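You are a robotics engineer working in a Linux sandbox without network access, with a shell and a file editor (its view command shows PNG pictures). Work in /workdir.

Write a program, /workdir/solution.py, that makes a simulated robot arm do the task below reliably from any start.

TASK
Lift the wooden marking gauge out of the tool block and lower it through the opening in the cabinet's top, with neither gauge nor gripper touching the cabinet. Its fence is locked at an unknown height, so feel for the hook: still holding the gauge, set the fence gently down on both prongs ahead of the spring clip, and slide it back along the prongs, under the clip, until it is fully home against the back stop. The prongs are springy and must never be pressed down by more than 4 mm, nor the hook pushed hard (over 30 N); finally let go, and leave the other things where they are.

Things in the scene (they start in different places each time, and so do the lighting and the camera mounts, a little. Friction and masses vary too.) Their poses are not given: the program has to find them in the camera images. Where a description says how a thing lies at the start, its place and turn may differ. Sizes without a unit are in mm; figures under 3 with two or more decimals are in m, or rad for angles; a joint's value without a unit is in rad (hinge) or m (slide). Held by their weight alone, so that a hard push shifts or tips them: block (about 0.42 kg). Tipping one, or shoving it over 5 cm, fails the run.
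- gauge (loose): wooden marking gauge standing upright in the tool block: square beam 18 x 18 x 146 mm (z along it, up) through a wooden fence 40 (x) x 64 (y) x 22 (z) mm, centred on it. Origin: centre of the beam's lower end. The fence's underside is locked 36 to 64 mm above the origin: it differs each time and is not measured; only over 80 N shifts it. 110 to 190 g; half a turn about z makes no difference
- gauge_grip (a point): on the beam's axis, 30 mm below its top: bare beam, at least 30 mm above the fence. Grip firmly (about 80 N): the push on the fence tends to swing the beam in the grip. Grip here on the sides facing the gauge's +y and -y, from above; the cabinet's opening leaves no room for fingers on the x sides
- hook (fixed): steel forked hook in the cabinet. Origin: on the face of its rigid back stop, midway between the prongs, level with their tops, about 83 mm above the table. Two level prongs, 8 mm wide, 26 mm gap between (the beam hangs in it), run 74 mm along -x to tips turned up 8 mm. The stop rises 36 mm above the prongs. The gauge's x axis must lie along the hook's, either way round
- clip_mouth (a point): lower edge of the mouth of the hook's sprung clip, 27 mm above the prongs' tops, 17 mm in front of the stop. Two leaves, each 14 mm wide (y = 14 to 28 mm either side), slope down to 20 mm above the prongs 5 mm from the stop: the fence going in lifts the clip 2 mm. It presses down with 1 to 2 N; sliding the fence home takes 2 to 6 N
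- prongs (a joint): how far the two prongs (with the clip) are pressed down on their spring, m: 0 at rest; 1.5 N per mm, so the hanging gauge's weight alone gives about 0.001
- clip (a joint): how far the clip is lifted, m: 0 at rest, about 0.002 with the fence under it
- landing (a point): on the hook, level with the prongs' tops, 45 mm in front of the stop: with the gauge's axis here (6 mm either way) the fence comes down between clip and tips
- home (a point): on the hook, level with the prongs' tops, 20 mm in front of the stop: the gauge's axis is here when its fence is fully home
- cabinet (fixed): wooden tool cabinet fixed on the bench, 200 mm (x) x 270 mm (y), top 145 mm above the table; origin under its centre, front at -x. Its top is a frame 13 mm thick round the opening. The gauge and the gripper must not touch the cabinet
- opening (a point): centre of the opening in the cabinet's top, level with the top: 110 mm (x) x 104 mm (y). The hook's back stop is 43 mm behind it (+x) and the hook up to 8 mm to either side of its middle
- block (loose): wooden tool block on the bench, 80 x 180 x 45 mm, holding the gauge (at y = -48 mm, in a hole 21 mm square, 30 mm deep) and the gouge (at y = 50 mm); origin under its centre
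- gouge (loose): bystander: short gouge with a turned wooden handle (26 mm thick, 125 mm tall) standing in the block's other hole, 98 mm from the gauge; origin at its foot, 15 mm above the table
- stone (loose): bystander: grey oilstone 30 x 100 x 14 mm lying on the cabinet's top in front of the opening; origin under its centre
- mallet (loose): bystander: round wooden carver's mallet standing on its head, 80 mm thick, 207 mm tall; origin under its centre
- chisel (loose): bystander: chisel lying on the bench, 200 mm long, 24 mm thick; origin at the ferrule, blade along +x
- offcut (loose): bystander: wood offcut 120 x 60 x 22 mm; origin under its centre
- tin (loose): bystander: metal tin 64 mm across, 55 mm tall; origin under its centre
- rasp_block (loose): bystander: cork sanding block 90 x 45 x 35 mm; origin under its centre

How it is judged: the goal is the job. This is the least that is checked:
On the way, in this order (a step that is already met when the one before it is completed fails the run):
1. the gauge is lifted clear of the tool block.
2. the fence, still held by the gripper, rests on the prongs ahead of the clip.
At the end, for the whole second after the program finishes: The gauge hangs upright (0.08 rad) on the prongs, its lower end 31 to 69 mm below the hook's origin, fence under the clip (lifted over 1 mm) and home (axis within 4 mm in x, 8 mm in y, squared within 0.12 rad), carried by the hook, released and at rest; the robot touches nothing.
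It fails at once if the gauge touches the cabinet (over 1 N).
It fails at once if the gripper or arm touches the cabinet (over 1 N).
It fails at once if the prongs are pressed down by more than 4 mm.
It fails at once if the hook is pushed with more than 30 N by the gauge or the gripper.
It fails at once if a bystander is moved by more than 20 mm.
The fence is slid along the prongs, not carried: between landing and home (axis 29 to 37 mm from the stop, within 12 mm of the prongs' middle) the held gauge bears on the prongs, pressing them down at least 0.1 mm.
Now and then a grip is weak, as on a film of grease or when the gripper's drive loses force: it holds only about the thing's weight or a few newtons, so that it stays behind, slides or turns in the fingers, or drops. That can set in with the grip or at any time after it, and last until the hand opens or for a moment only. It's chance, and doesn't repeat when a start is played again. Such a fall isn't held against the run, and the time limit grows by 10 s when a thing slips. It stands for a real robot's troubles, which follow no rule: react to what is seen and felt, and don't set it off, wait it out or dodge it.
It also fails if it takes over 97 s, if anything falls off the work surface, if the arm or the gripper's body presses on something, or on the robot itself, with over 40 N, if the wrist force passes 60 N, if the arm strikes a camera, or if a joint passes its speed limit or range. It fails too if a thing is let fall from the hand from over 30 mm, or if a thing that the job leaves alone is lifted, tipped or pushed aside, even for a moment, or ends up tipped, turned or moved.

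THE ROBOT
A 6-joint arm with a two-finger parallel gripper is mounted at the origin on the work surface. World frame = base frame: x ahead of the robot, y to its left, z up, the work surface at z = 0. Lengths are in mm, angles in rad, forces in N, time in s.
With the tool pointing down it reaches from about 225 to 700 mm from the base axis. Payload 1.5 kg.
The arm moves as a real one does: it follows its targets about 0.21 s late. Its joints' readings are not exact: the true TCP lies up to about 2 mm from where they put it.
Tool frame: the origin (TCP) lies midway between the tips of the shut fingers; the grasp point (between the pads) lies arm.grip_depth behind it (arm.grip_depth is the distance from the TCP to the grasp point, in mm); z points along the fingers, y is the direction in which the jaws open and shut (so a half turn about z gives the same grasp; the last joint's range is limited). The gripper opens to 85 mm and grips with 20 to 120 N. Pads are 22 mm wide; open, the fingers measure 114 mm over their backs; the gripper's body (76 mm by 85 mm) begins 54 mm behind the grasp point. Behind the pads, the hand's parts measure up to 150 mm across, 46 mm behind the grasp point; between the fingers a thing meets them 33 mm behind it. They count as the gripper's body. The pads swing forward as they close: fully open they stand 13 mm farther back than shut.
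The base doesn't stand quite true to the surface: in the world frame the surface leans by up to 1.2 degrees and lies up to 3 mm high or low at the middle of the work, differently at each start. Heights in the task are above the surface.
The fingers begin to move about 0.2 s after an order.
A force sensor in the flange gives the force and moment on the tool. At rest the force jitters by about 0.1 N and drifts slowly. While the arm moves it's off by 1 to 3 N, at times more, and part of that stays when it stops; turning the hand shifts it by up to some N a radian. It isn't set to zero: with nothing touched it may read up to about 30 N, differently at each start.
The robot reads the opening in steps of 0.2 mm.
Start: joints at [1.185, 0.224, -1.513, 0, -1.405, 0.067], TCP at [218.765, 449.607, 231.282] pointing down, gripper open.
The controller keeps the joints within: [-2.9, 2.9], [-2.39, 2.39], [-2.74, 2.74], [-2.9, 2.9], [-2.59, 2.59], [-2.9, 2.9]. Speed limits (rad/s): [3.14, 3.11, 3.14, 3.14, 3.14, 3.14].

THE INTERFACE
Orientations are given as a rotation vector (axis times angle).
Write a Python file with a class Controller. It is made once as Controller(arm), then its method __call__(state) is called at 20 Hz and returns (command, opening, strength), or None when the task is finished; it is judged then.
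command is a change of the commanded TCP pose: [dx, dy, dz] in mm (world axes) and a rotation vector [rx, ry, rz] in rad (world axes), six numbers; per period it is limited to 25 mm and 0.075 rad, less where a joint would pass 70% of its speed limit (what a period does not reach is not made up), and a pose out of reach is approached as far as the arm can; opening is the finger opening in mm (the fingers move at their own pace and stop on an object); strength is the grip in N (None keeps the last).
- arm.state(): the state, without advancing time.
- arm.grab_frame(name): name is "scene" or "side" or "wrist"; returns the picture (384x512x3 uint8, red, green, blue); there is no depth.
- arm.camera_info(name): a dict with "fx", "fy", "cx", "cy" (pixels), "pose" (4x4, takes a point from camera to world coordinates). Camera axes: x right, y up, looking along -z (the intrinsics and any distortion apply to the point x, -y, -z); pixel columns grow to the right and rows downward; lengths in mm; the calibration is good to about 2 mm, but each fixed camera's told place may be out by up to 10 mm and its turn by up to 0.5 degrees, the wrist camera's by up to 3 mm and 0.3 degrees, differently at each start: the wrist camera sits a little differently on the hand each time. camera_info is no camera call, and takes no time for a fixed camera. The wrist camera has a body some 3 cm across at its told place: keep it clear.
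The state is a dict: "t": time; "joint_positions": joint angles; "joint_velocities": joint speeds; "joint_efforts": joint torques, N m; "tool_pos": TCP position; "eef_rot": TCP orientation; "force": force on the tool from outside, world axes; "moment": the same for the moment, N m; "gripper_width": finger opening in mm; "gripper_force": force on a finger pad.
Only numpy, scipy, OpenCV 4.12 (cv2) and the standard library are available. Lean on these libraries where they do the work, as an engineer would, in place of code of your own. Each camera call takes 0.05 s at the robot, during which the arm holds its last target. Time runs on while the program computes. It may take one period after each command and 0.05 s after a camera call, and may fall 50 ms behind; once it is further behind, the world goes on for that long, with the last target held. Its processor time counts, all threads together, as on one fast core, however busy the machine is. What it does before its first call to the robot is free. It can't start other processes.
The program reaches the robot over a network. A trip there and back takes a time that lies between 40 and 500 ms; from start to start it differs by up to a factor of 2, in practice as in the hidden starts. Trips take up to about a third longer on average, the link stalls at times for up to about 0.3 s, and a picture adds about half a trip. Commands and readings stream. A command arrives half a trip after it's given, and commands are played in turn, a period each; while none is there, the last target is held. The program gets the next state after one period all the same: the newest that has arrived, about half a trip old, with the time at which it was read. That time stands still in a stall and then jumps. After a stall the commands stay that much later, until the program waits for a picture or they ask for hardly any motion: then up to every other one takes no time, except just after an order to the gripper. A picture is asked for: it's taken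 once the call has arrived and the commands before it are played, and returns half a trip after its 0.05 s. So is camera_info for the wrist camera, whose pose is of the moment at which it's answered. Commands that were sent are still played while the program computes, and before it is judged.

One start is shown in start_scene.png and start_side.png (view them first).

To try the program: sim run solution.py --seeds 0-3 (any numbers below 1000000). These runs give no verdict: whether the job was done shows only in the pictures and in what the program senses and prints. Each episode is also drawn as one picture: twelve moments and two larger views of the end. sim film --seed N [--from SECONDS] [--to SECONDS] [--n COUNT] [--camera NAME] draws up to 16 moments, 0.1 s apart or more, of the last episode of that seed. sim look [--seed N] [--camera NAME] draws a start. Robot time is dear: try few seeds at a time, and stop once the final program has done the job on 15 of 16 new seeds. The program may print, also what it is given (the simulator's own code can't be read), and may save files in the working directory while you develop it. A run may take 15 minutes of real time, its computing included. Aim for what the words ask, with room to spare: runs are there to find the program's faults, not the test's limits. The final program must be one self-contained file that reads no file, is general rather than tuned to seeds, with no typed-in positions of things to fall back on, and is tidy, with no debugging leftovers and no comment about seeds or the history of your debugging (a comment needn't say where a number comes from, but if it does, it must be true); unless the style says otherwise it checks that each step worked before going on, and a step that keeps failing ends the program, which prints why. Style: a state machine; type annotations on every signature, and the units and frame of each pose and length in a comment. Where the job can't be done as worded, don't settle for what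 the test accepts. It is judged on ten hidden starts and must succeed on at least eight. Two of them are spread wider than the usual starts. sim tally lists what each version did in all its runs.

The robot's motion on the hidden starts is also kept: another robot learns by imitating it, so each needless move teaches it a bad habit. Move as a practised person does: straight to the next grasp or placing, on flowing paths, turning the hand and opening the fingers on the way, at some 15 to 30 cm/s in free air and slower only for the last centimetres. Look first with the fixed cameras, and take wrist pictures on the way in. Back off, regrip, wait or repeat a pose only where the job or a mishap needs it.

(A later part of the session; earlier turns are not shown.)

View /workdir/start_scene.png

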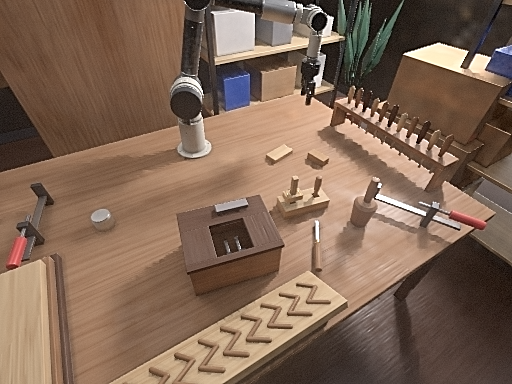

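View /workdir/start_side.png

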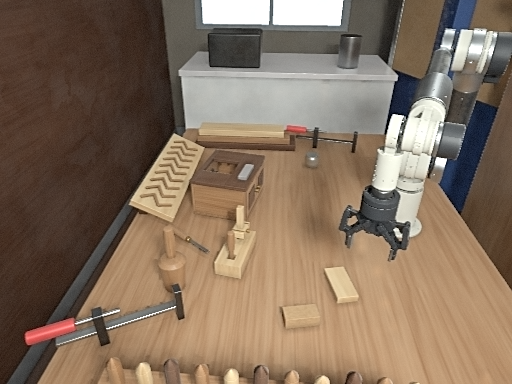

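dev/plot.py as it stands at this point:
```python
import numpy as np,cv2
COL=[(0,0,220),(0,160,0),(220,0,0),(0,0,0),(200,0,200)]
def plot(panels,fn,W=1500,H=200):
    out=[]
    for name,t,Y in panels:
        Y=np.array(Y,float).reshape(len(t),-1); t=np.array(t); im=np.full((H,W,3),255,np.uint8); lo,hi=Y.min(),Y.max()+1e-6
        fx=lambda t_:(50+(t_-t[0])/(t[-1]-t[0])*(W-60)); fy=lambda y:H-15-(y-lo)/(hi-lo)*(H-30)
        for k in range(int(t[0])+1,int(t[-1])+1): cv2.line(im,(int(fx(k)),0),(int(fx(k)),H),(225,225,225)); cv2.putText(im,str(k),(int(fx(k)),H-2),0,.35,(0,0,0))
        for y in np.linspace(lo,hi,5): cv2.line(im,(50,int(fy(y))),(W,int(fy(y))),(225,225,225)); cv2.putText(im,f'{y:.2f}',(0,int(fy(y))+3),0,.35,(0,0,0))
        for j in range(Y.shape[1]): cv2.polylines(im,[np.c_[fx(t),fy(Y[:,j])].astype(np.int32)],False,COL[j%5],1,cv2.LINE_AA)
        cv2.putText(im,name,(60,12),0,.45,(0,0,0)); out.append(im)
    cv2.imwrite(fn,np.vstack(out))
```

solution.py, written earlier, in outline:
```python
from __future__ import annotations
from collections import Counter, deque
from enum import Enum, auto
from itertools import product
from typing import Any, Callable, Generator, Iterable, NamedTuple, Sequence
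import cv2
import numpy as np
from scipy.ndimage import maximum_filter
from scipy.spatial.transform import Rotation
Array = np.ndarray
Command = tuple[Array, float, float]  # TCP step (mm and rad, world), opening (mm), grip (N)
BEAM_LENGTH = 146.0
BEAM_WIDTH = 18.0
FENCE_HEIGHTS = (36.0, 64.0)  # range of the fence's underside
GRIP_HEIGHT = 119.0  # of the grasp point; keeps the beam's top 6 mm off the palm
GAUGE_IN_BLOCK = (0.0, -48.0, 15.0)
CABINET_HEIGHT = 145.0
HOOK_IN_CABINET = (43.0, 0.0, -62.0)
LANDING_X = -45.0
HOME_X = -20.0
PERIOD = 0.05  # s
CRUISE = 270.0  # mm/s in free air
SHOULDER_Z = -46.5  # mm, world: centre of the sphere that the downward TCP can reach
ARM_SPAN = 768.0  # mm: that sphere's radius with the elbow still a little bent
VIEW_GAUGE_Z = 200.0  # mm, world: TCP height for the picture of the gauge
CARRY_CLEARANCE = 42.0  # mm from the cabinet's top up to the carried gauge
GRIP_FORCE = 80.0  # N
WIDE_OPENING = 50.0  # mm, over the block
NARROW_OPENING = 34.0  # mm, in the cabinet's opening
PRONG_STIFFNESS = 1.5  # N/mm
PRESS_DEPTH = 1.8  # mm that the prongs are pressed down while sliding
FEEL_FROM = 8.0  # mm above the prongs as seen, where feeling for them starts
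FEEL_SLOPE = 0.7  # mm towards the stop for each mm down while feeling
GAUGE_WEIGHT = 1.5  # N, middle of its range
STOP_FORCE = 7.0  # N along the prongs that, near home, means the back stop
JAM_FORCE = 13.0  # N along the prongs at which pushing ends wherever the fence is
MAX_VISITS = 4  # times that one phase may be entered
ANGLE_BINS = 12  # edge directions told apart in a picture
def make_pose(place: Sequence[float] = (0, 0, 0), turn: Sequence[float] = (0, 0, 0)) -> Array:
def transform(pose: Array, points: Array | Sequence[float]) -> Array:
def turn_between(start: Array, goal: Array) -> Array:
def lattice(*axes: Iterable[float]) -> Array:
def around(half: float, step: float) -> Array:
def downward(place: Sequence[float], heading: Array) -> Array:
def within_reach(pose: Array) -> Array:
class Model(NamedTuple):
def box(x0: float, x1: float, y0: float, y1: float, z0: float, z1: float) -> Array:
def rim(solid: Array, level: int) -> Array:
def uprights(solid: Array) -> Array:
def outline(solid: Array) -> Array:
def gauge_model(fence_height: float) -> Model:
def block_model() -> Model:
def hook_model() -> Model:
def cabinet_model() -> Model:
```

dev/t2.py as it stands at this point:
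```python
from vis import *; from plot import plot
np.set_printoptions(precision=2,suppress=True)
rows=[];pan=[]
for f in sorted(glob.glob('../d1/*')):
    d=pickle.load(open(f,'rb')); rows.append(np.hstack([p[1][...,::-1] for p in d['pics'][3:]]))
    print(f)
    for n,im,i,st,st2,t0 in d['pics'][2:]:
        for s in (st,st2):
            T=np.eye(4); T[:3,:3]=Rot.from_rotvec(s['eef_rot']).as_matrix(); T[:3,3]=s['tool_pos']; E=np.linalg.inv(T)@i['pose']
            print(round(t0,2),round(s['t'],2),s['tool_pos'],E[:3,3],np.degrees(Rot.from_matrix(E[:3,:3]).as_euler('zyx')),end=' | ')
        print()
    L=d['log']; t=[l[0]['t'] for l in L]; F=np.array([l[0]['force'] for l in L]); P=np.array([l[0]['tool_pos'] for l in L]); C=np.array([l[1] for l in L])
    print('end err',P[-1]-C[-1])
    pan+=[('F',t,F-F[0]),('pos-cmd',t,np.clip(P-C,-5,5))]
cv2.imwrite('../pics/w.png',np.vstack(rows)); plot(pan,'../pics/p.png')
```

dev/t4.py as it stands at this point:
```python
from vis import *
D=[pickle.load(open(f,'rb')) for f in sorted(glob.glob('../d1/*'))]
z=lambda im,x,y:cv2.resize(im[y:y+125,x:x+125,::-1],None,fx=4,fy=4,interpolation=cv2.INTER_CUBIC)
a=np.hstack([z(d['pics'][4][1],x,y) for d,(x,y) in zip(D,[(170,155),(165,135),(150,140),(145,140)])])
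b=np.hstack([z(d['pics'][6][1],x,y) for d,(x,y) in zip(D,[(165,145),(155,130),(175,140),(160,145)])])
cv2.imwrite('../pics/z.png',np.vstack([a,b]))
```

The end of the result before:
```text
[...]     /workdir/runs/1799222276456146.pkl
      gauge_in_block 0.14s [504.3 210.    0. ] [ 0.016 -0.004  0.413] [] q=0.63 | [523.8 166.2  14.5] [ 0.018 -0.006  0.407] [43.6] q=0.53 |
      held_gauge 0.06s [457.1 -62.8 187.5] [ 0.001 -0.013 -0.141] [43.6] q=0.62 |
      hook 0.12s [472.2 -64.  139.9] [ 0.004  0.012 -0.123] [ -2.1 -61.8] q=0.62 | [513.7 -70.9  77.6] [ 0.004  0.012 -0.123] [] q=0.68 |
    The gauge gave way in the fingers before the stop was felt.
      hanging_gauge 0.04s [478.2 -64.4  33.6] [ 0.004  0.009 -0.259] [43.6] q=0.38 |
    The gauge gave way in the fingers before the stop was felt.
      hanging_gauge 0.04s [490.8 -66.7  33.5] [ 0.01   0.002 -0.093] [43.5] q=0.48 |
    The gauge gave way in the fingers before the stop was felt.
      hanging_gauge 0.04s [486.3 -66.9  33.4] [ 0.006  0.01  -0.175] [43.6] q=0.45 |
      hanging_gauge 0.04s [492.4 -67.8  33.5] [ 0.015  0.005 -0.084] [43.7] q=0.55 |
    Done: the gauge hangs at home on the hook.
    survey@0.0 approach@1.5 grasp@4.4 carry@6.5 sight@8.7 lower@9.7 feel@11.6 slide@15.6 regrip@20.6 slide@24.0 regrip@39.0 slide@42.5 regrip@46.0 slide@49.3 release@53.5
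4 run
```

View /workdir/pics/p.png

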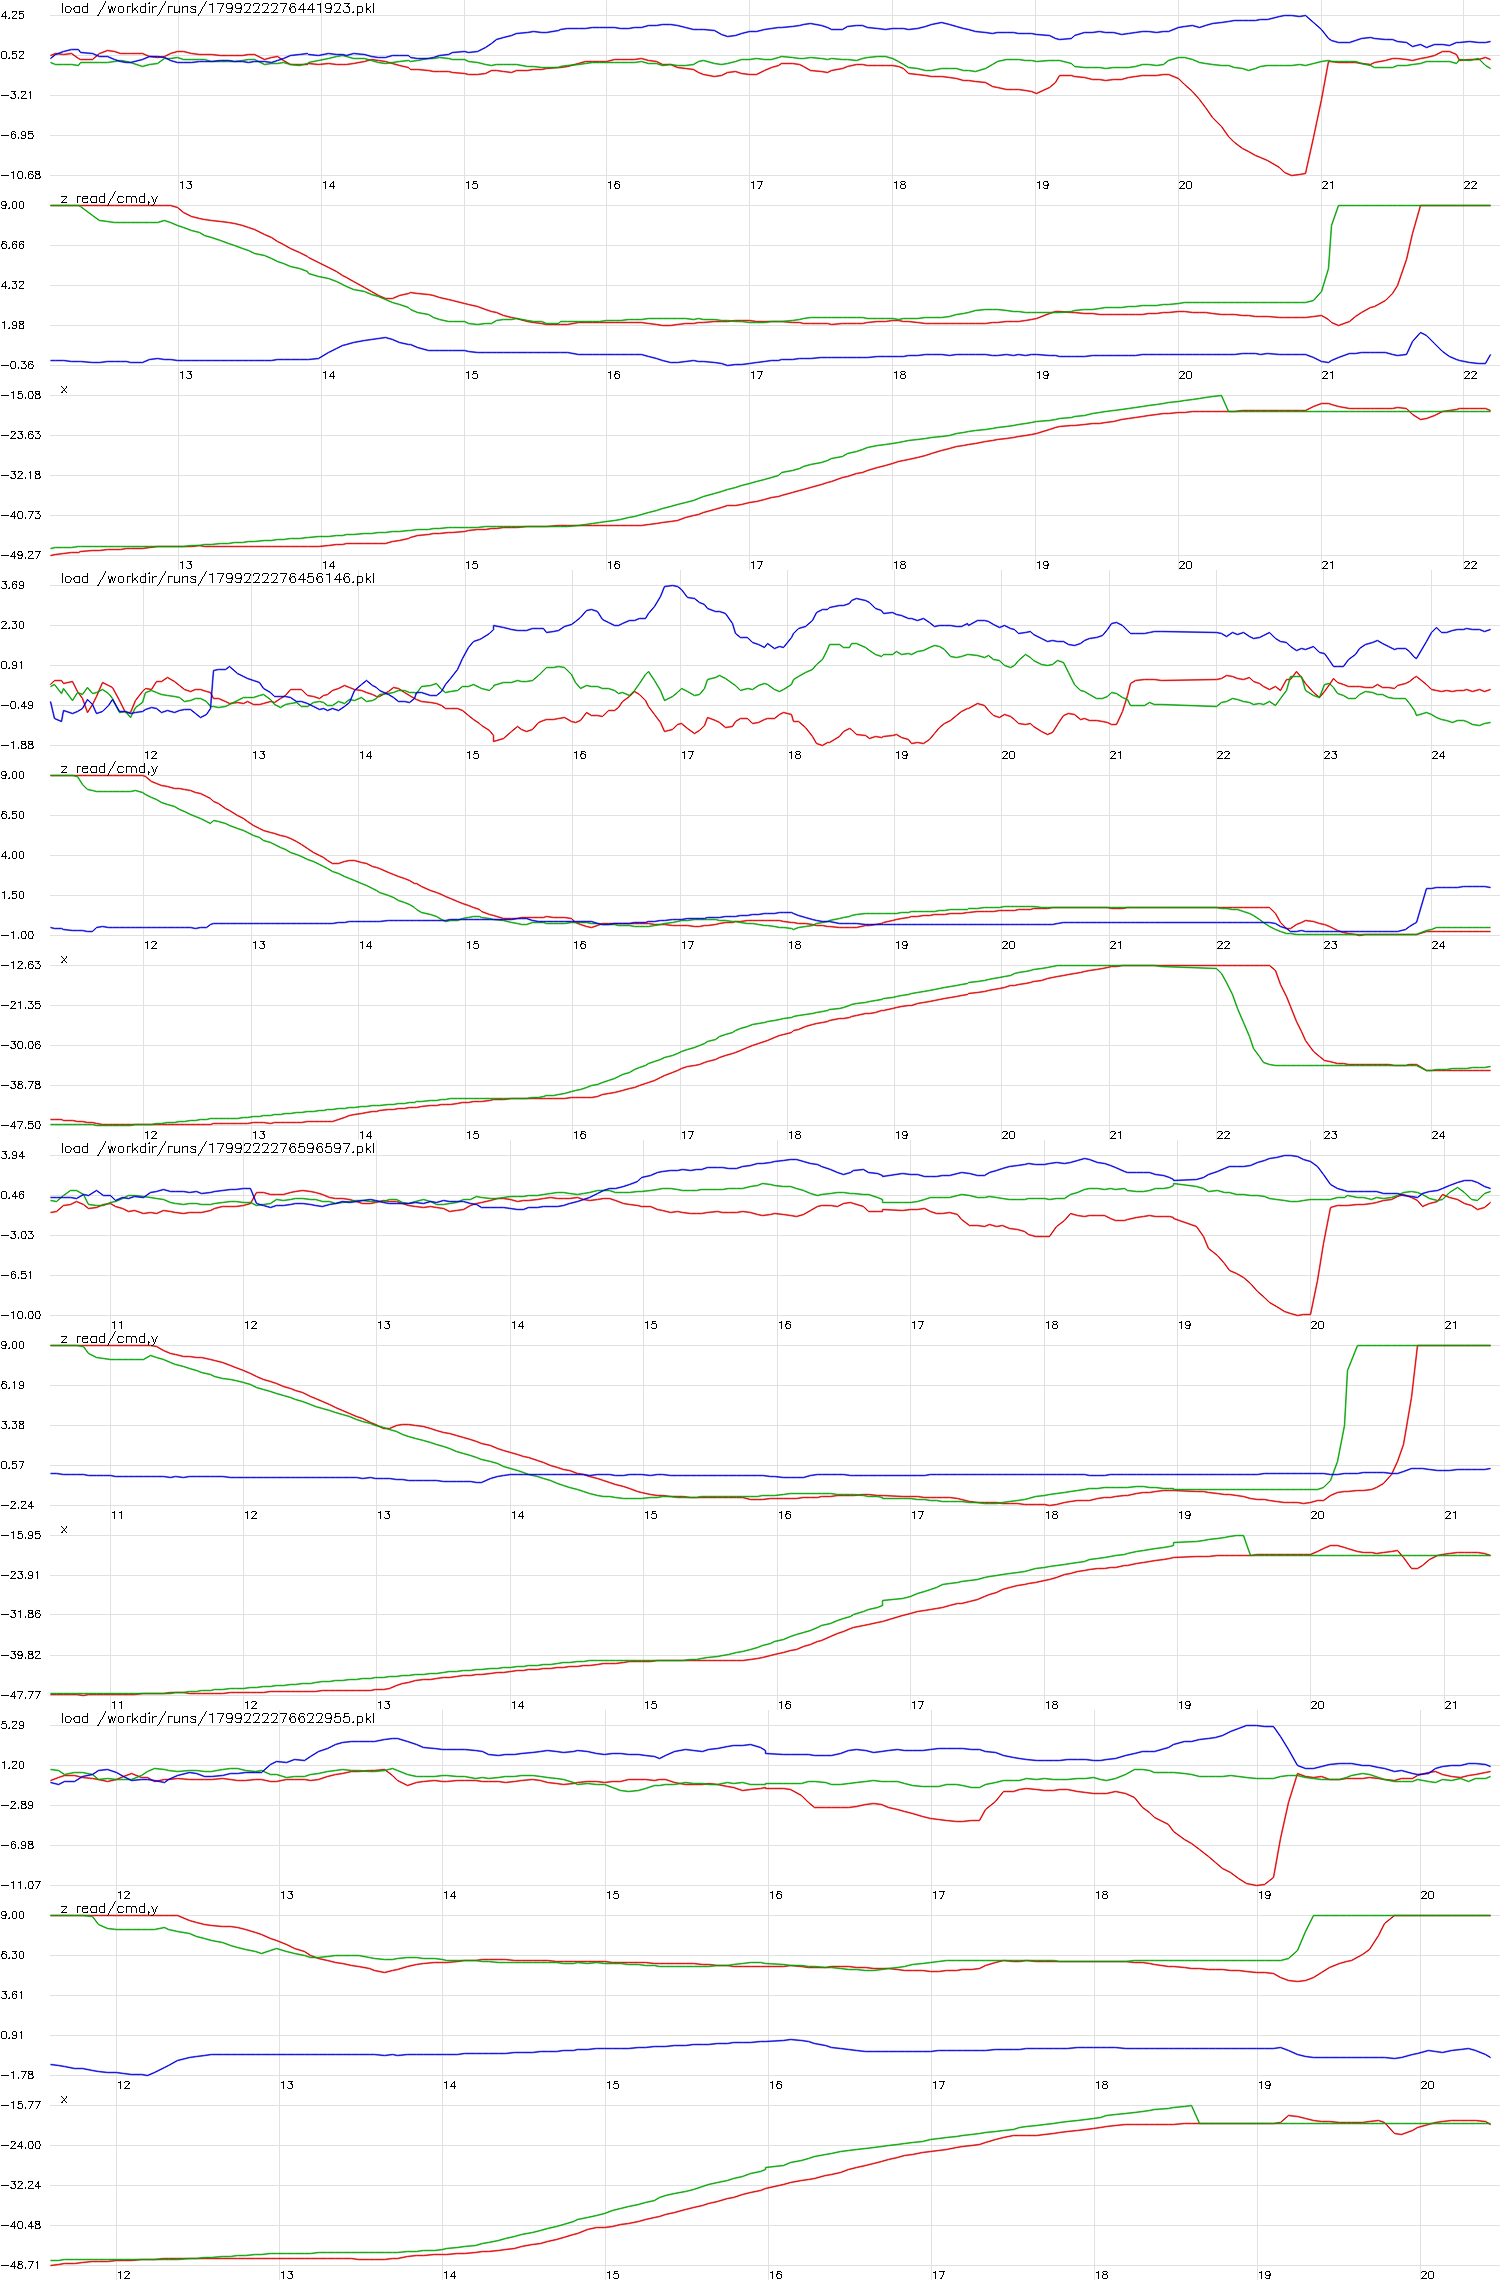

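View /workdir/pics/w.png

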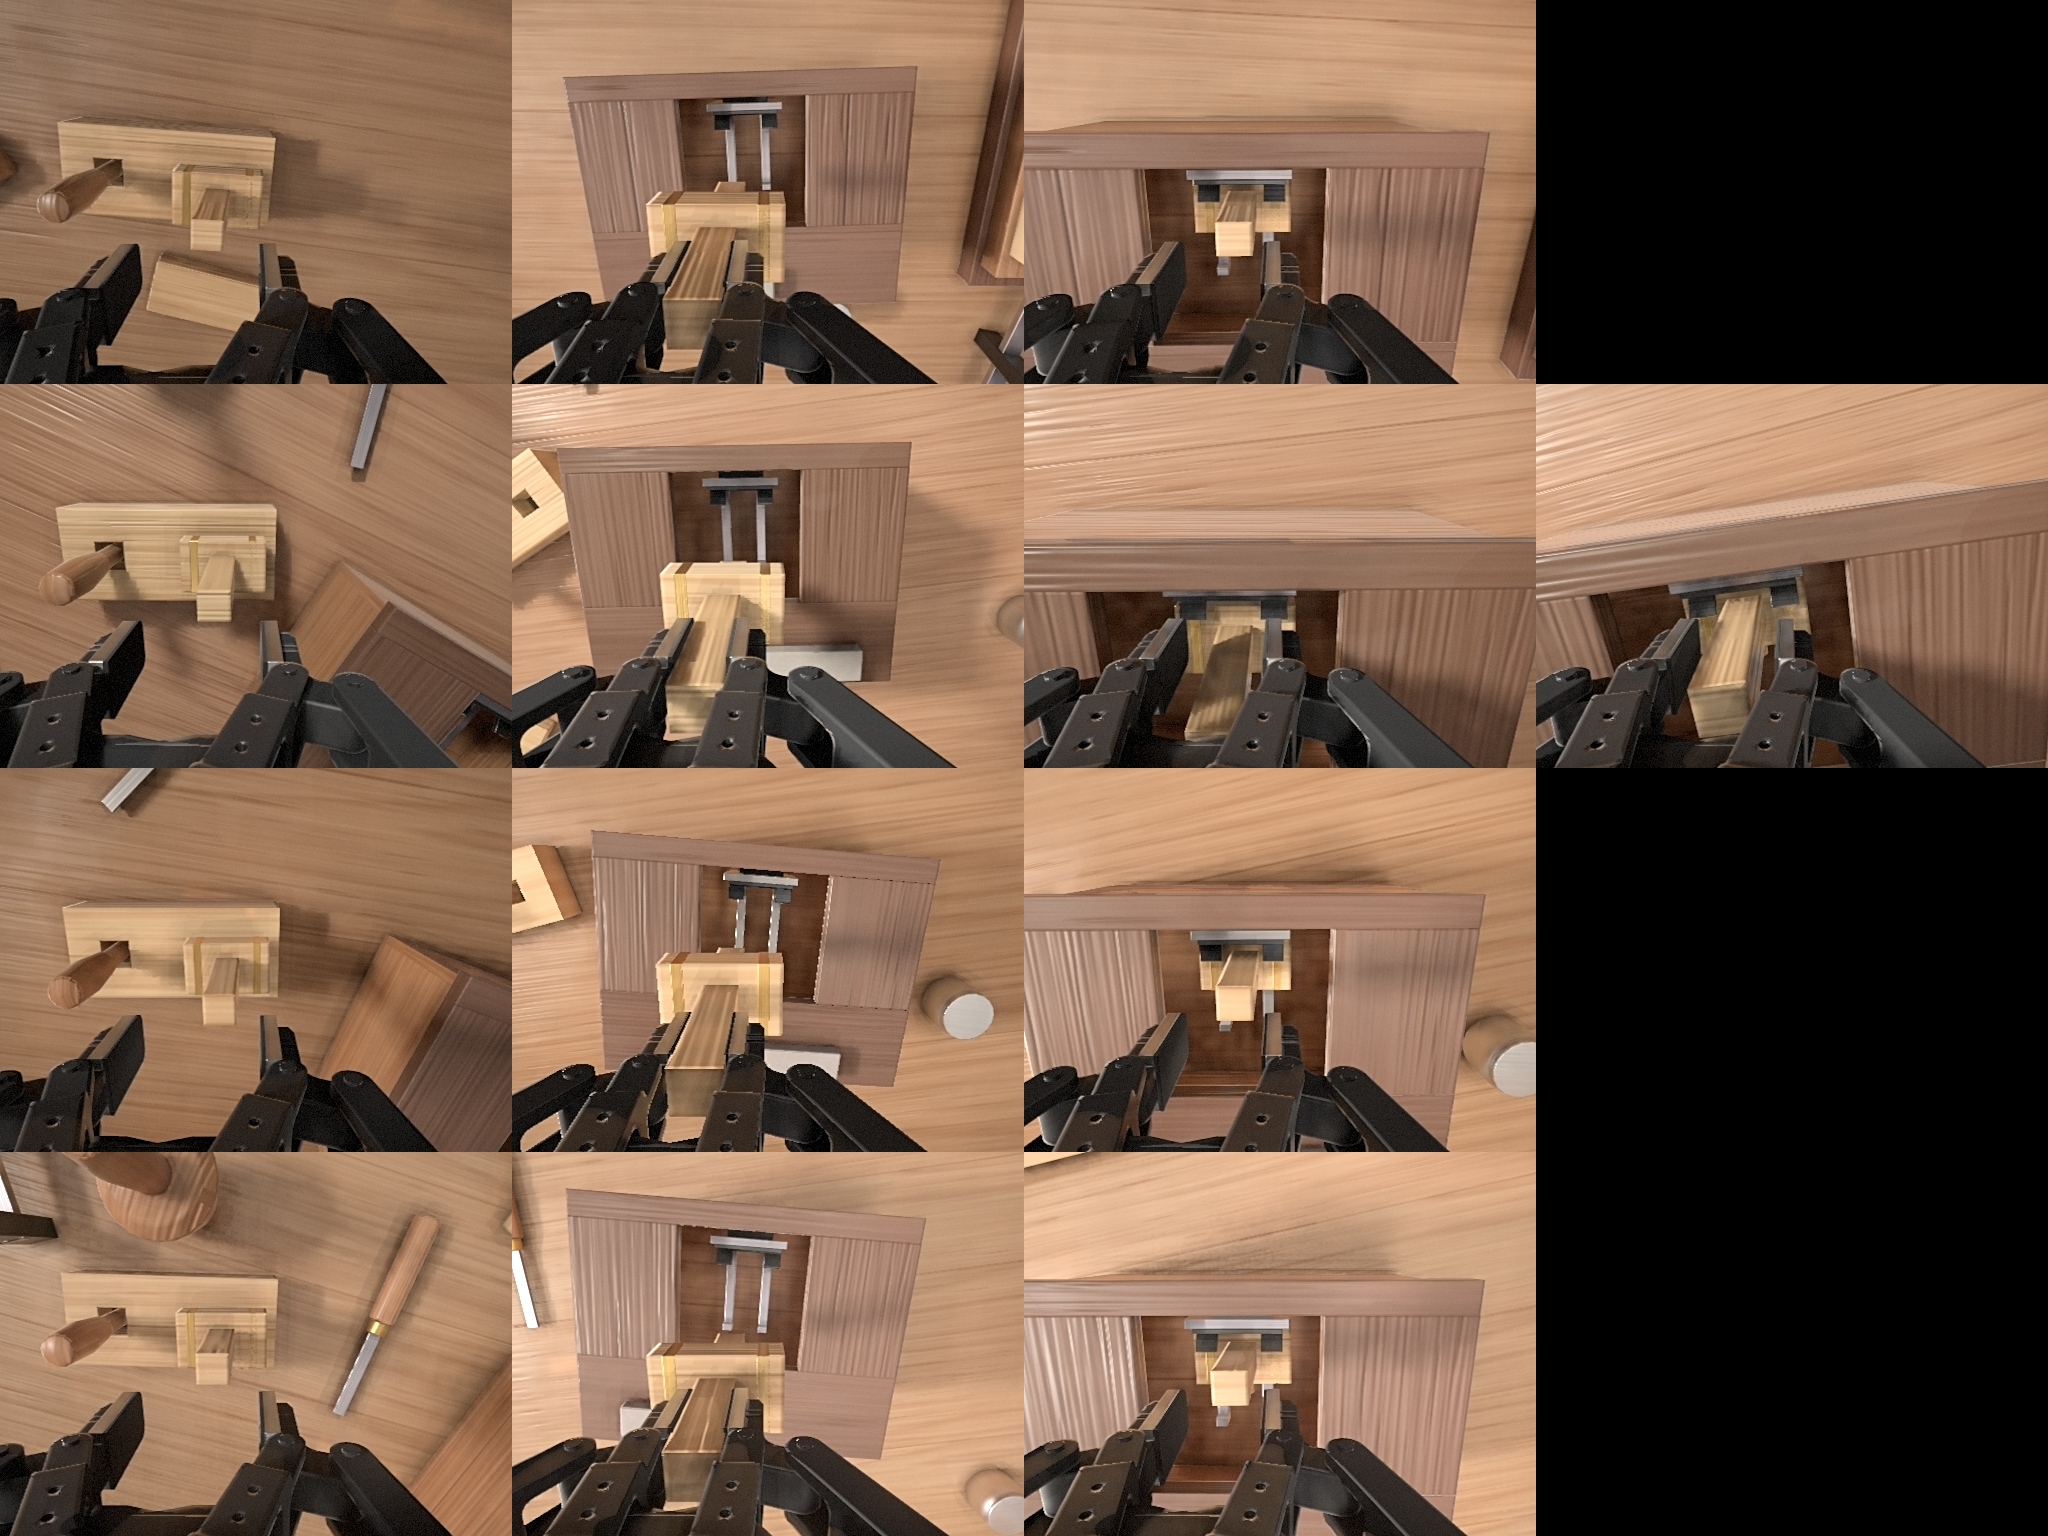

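```bash
cd /workdir; cat > dev/t8.py <<'E'
import sys; sys.path.insert(0,'/workdir')
from solution import *; import pickle,glob,time
from plot import plot
np.set_printoptions(precision=2,suppress=True,linewidth=200)
def draw(v,img,m,pose,im=None,sc=4,col=(0,255,0)):
    if im is None: im=cv2.resize(img[...,::-1],None,fx=sc,fy=sc,interpolation=cv2.INTER_CUBIC)
    p=piece_ends(m.edges,cut(m.edges,3)).mean(1); ok=in_sight(p,transform(np.linalg.inv(pose),v.eye),m.solids)
    for u in v.project(transform(pose,p[ok])): cv2.circle(im,tuple(int(a) for a in np.rint((u+.5)*sc-.5)),1,col,-1)
    return im
if __name__=='__main__':
  d=pickle.load(open('../runs/1799222276456146.pkl','rb')); L=d['log'][d['ph'][4][2]:]; t=[l['st']['t'] for l in L]
  plot([('load',t,[l['load'] for l in L]),('z y',t,np.clip([[l['f'][2],l['fc'][2],l['f'][1]] for l in L],-5,5)),('x',t,[[l['f'][0],l['fc'][0]] for l in L]),('w,f',t,[[l['st']['gripper_width'],l['st']['gripper_force']] for l in L])],'../pics/p.png',H=230)
  T=[]
  for n,k,a,r in d['fits']:
    if 'hanging' in n:
        img,i,c,st=d['views'][k]; v=View(img,i,c); T.append(draw(v,img,gauge_model(r[0][1][0]),r[0][0])[650:1500,550:1150])
  cv2.imwrite('../pics/z.png',np.hstack(T))
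E
cd dev; python3 t8.py
```

View /workdir/pics/p.png

View /workdir/pics/z.png

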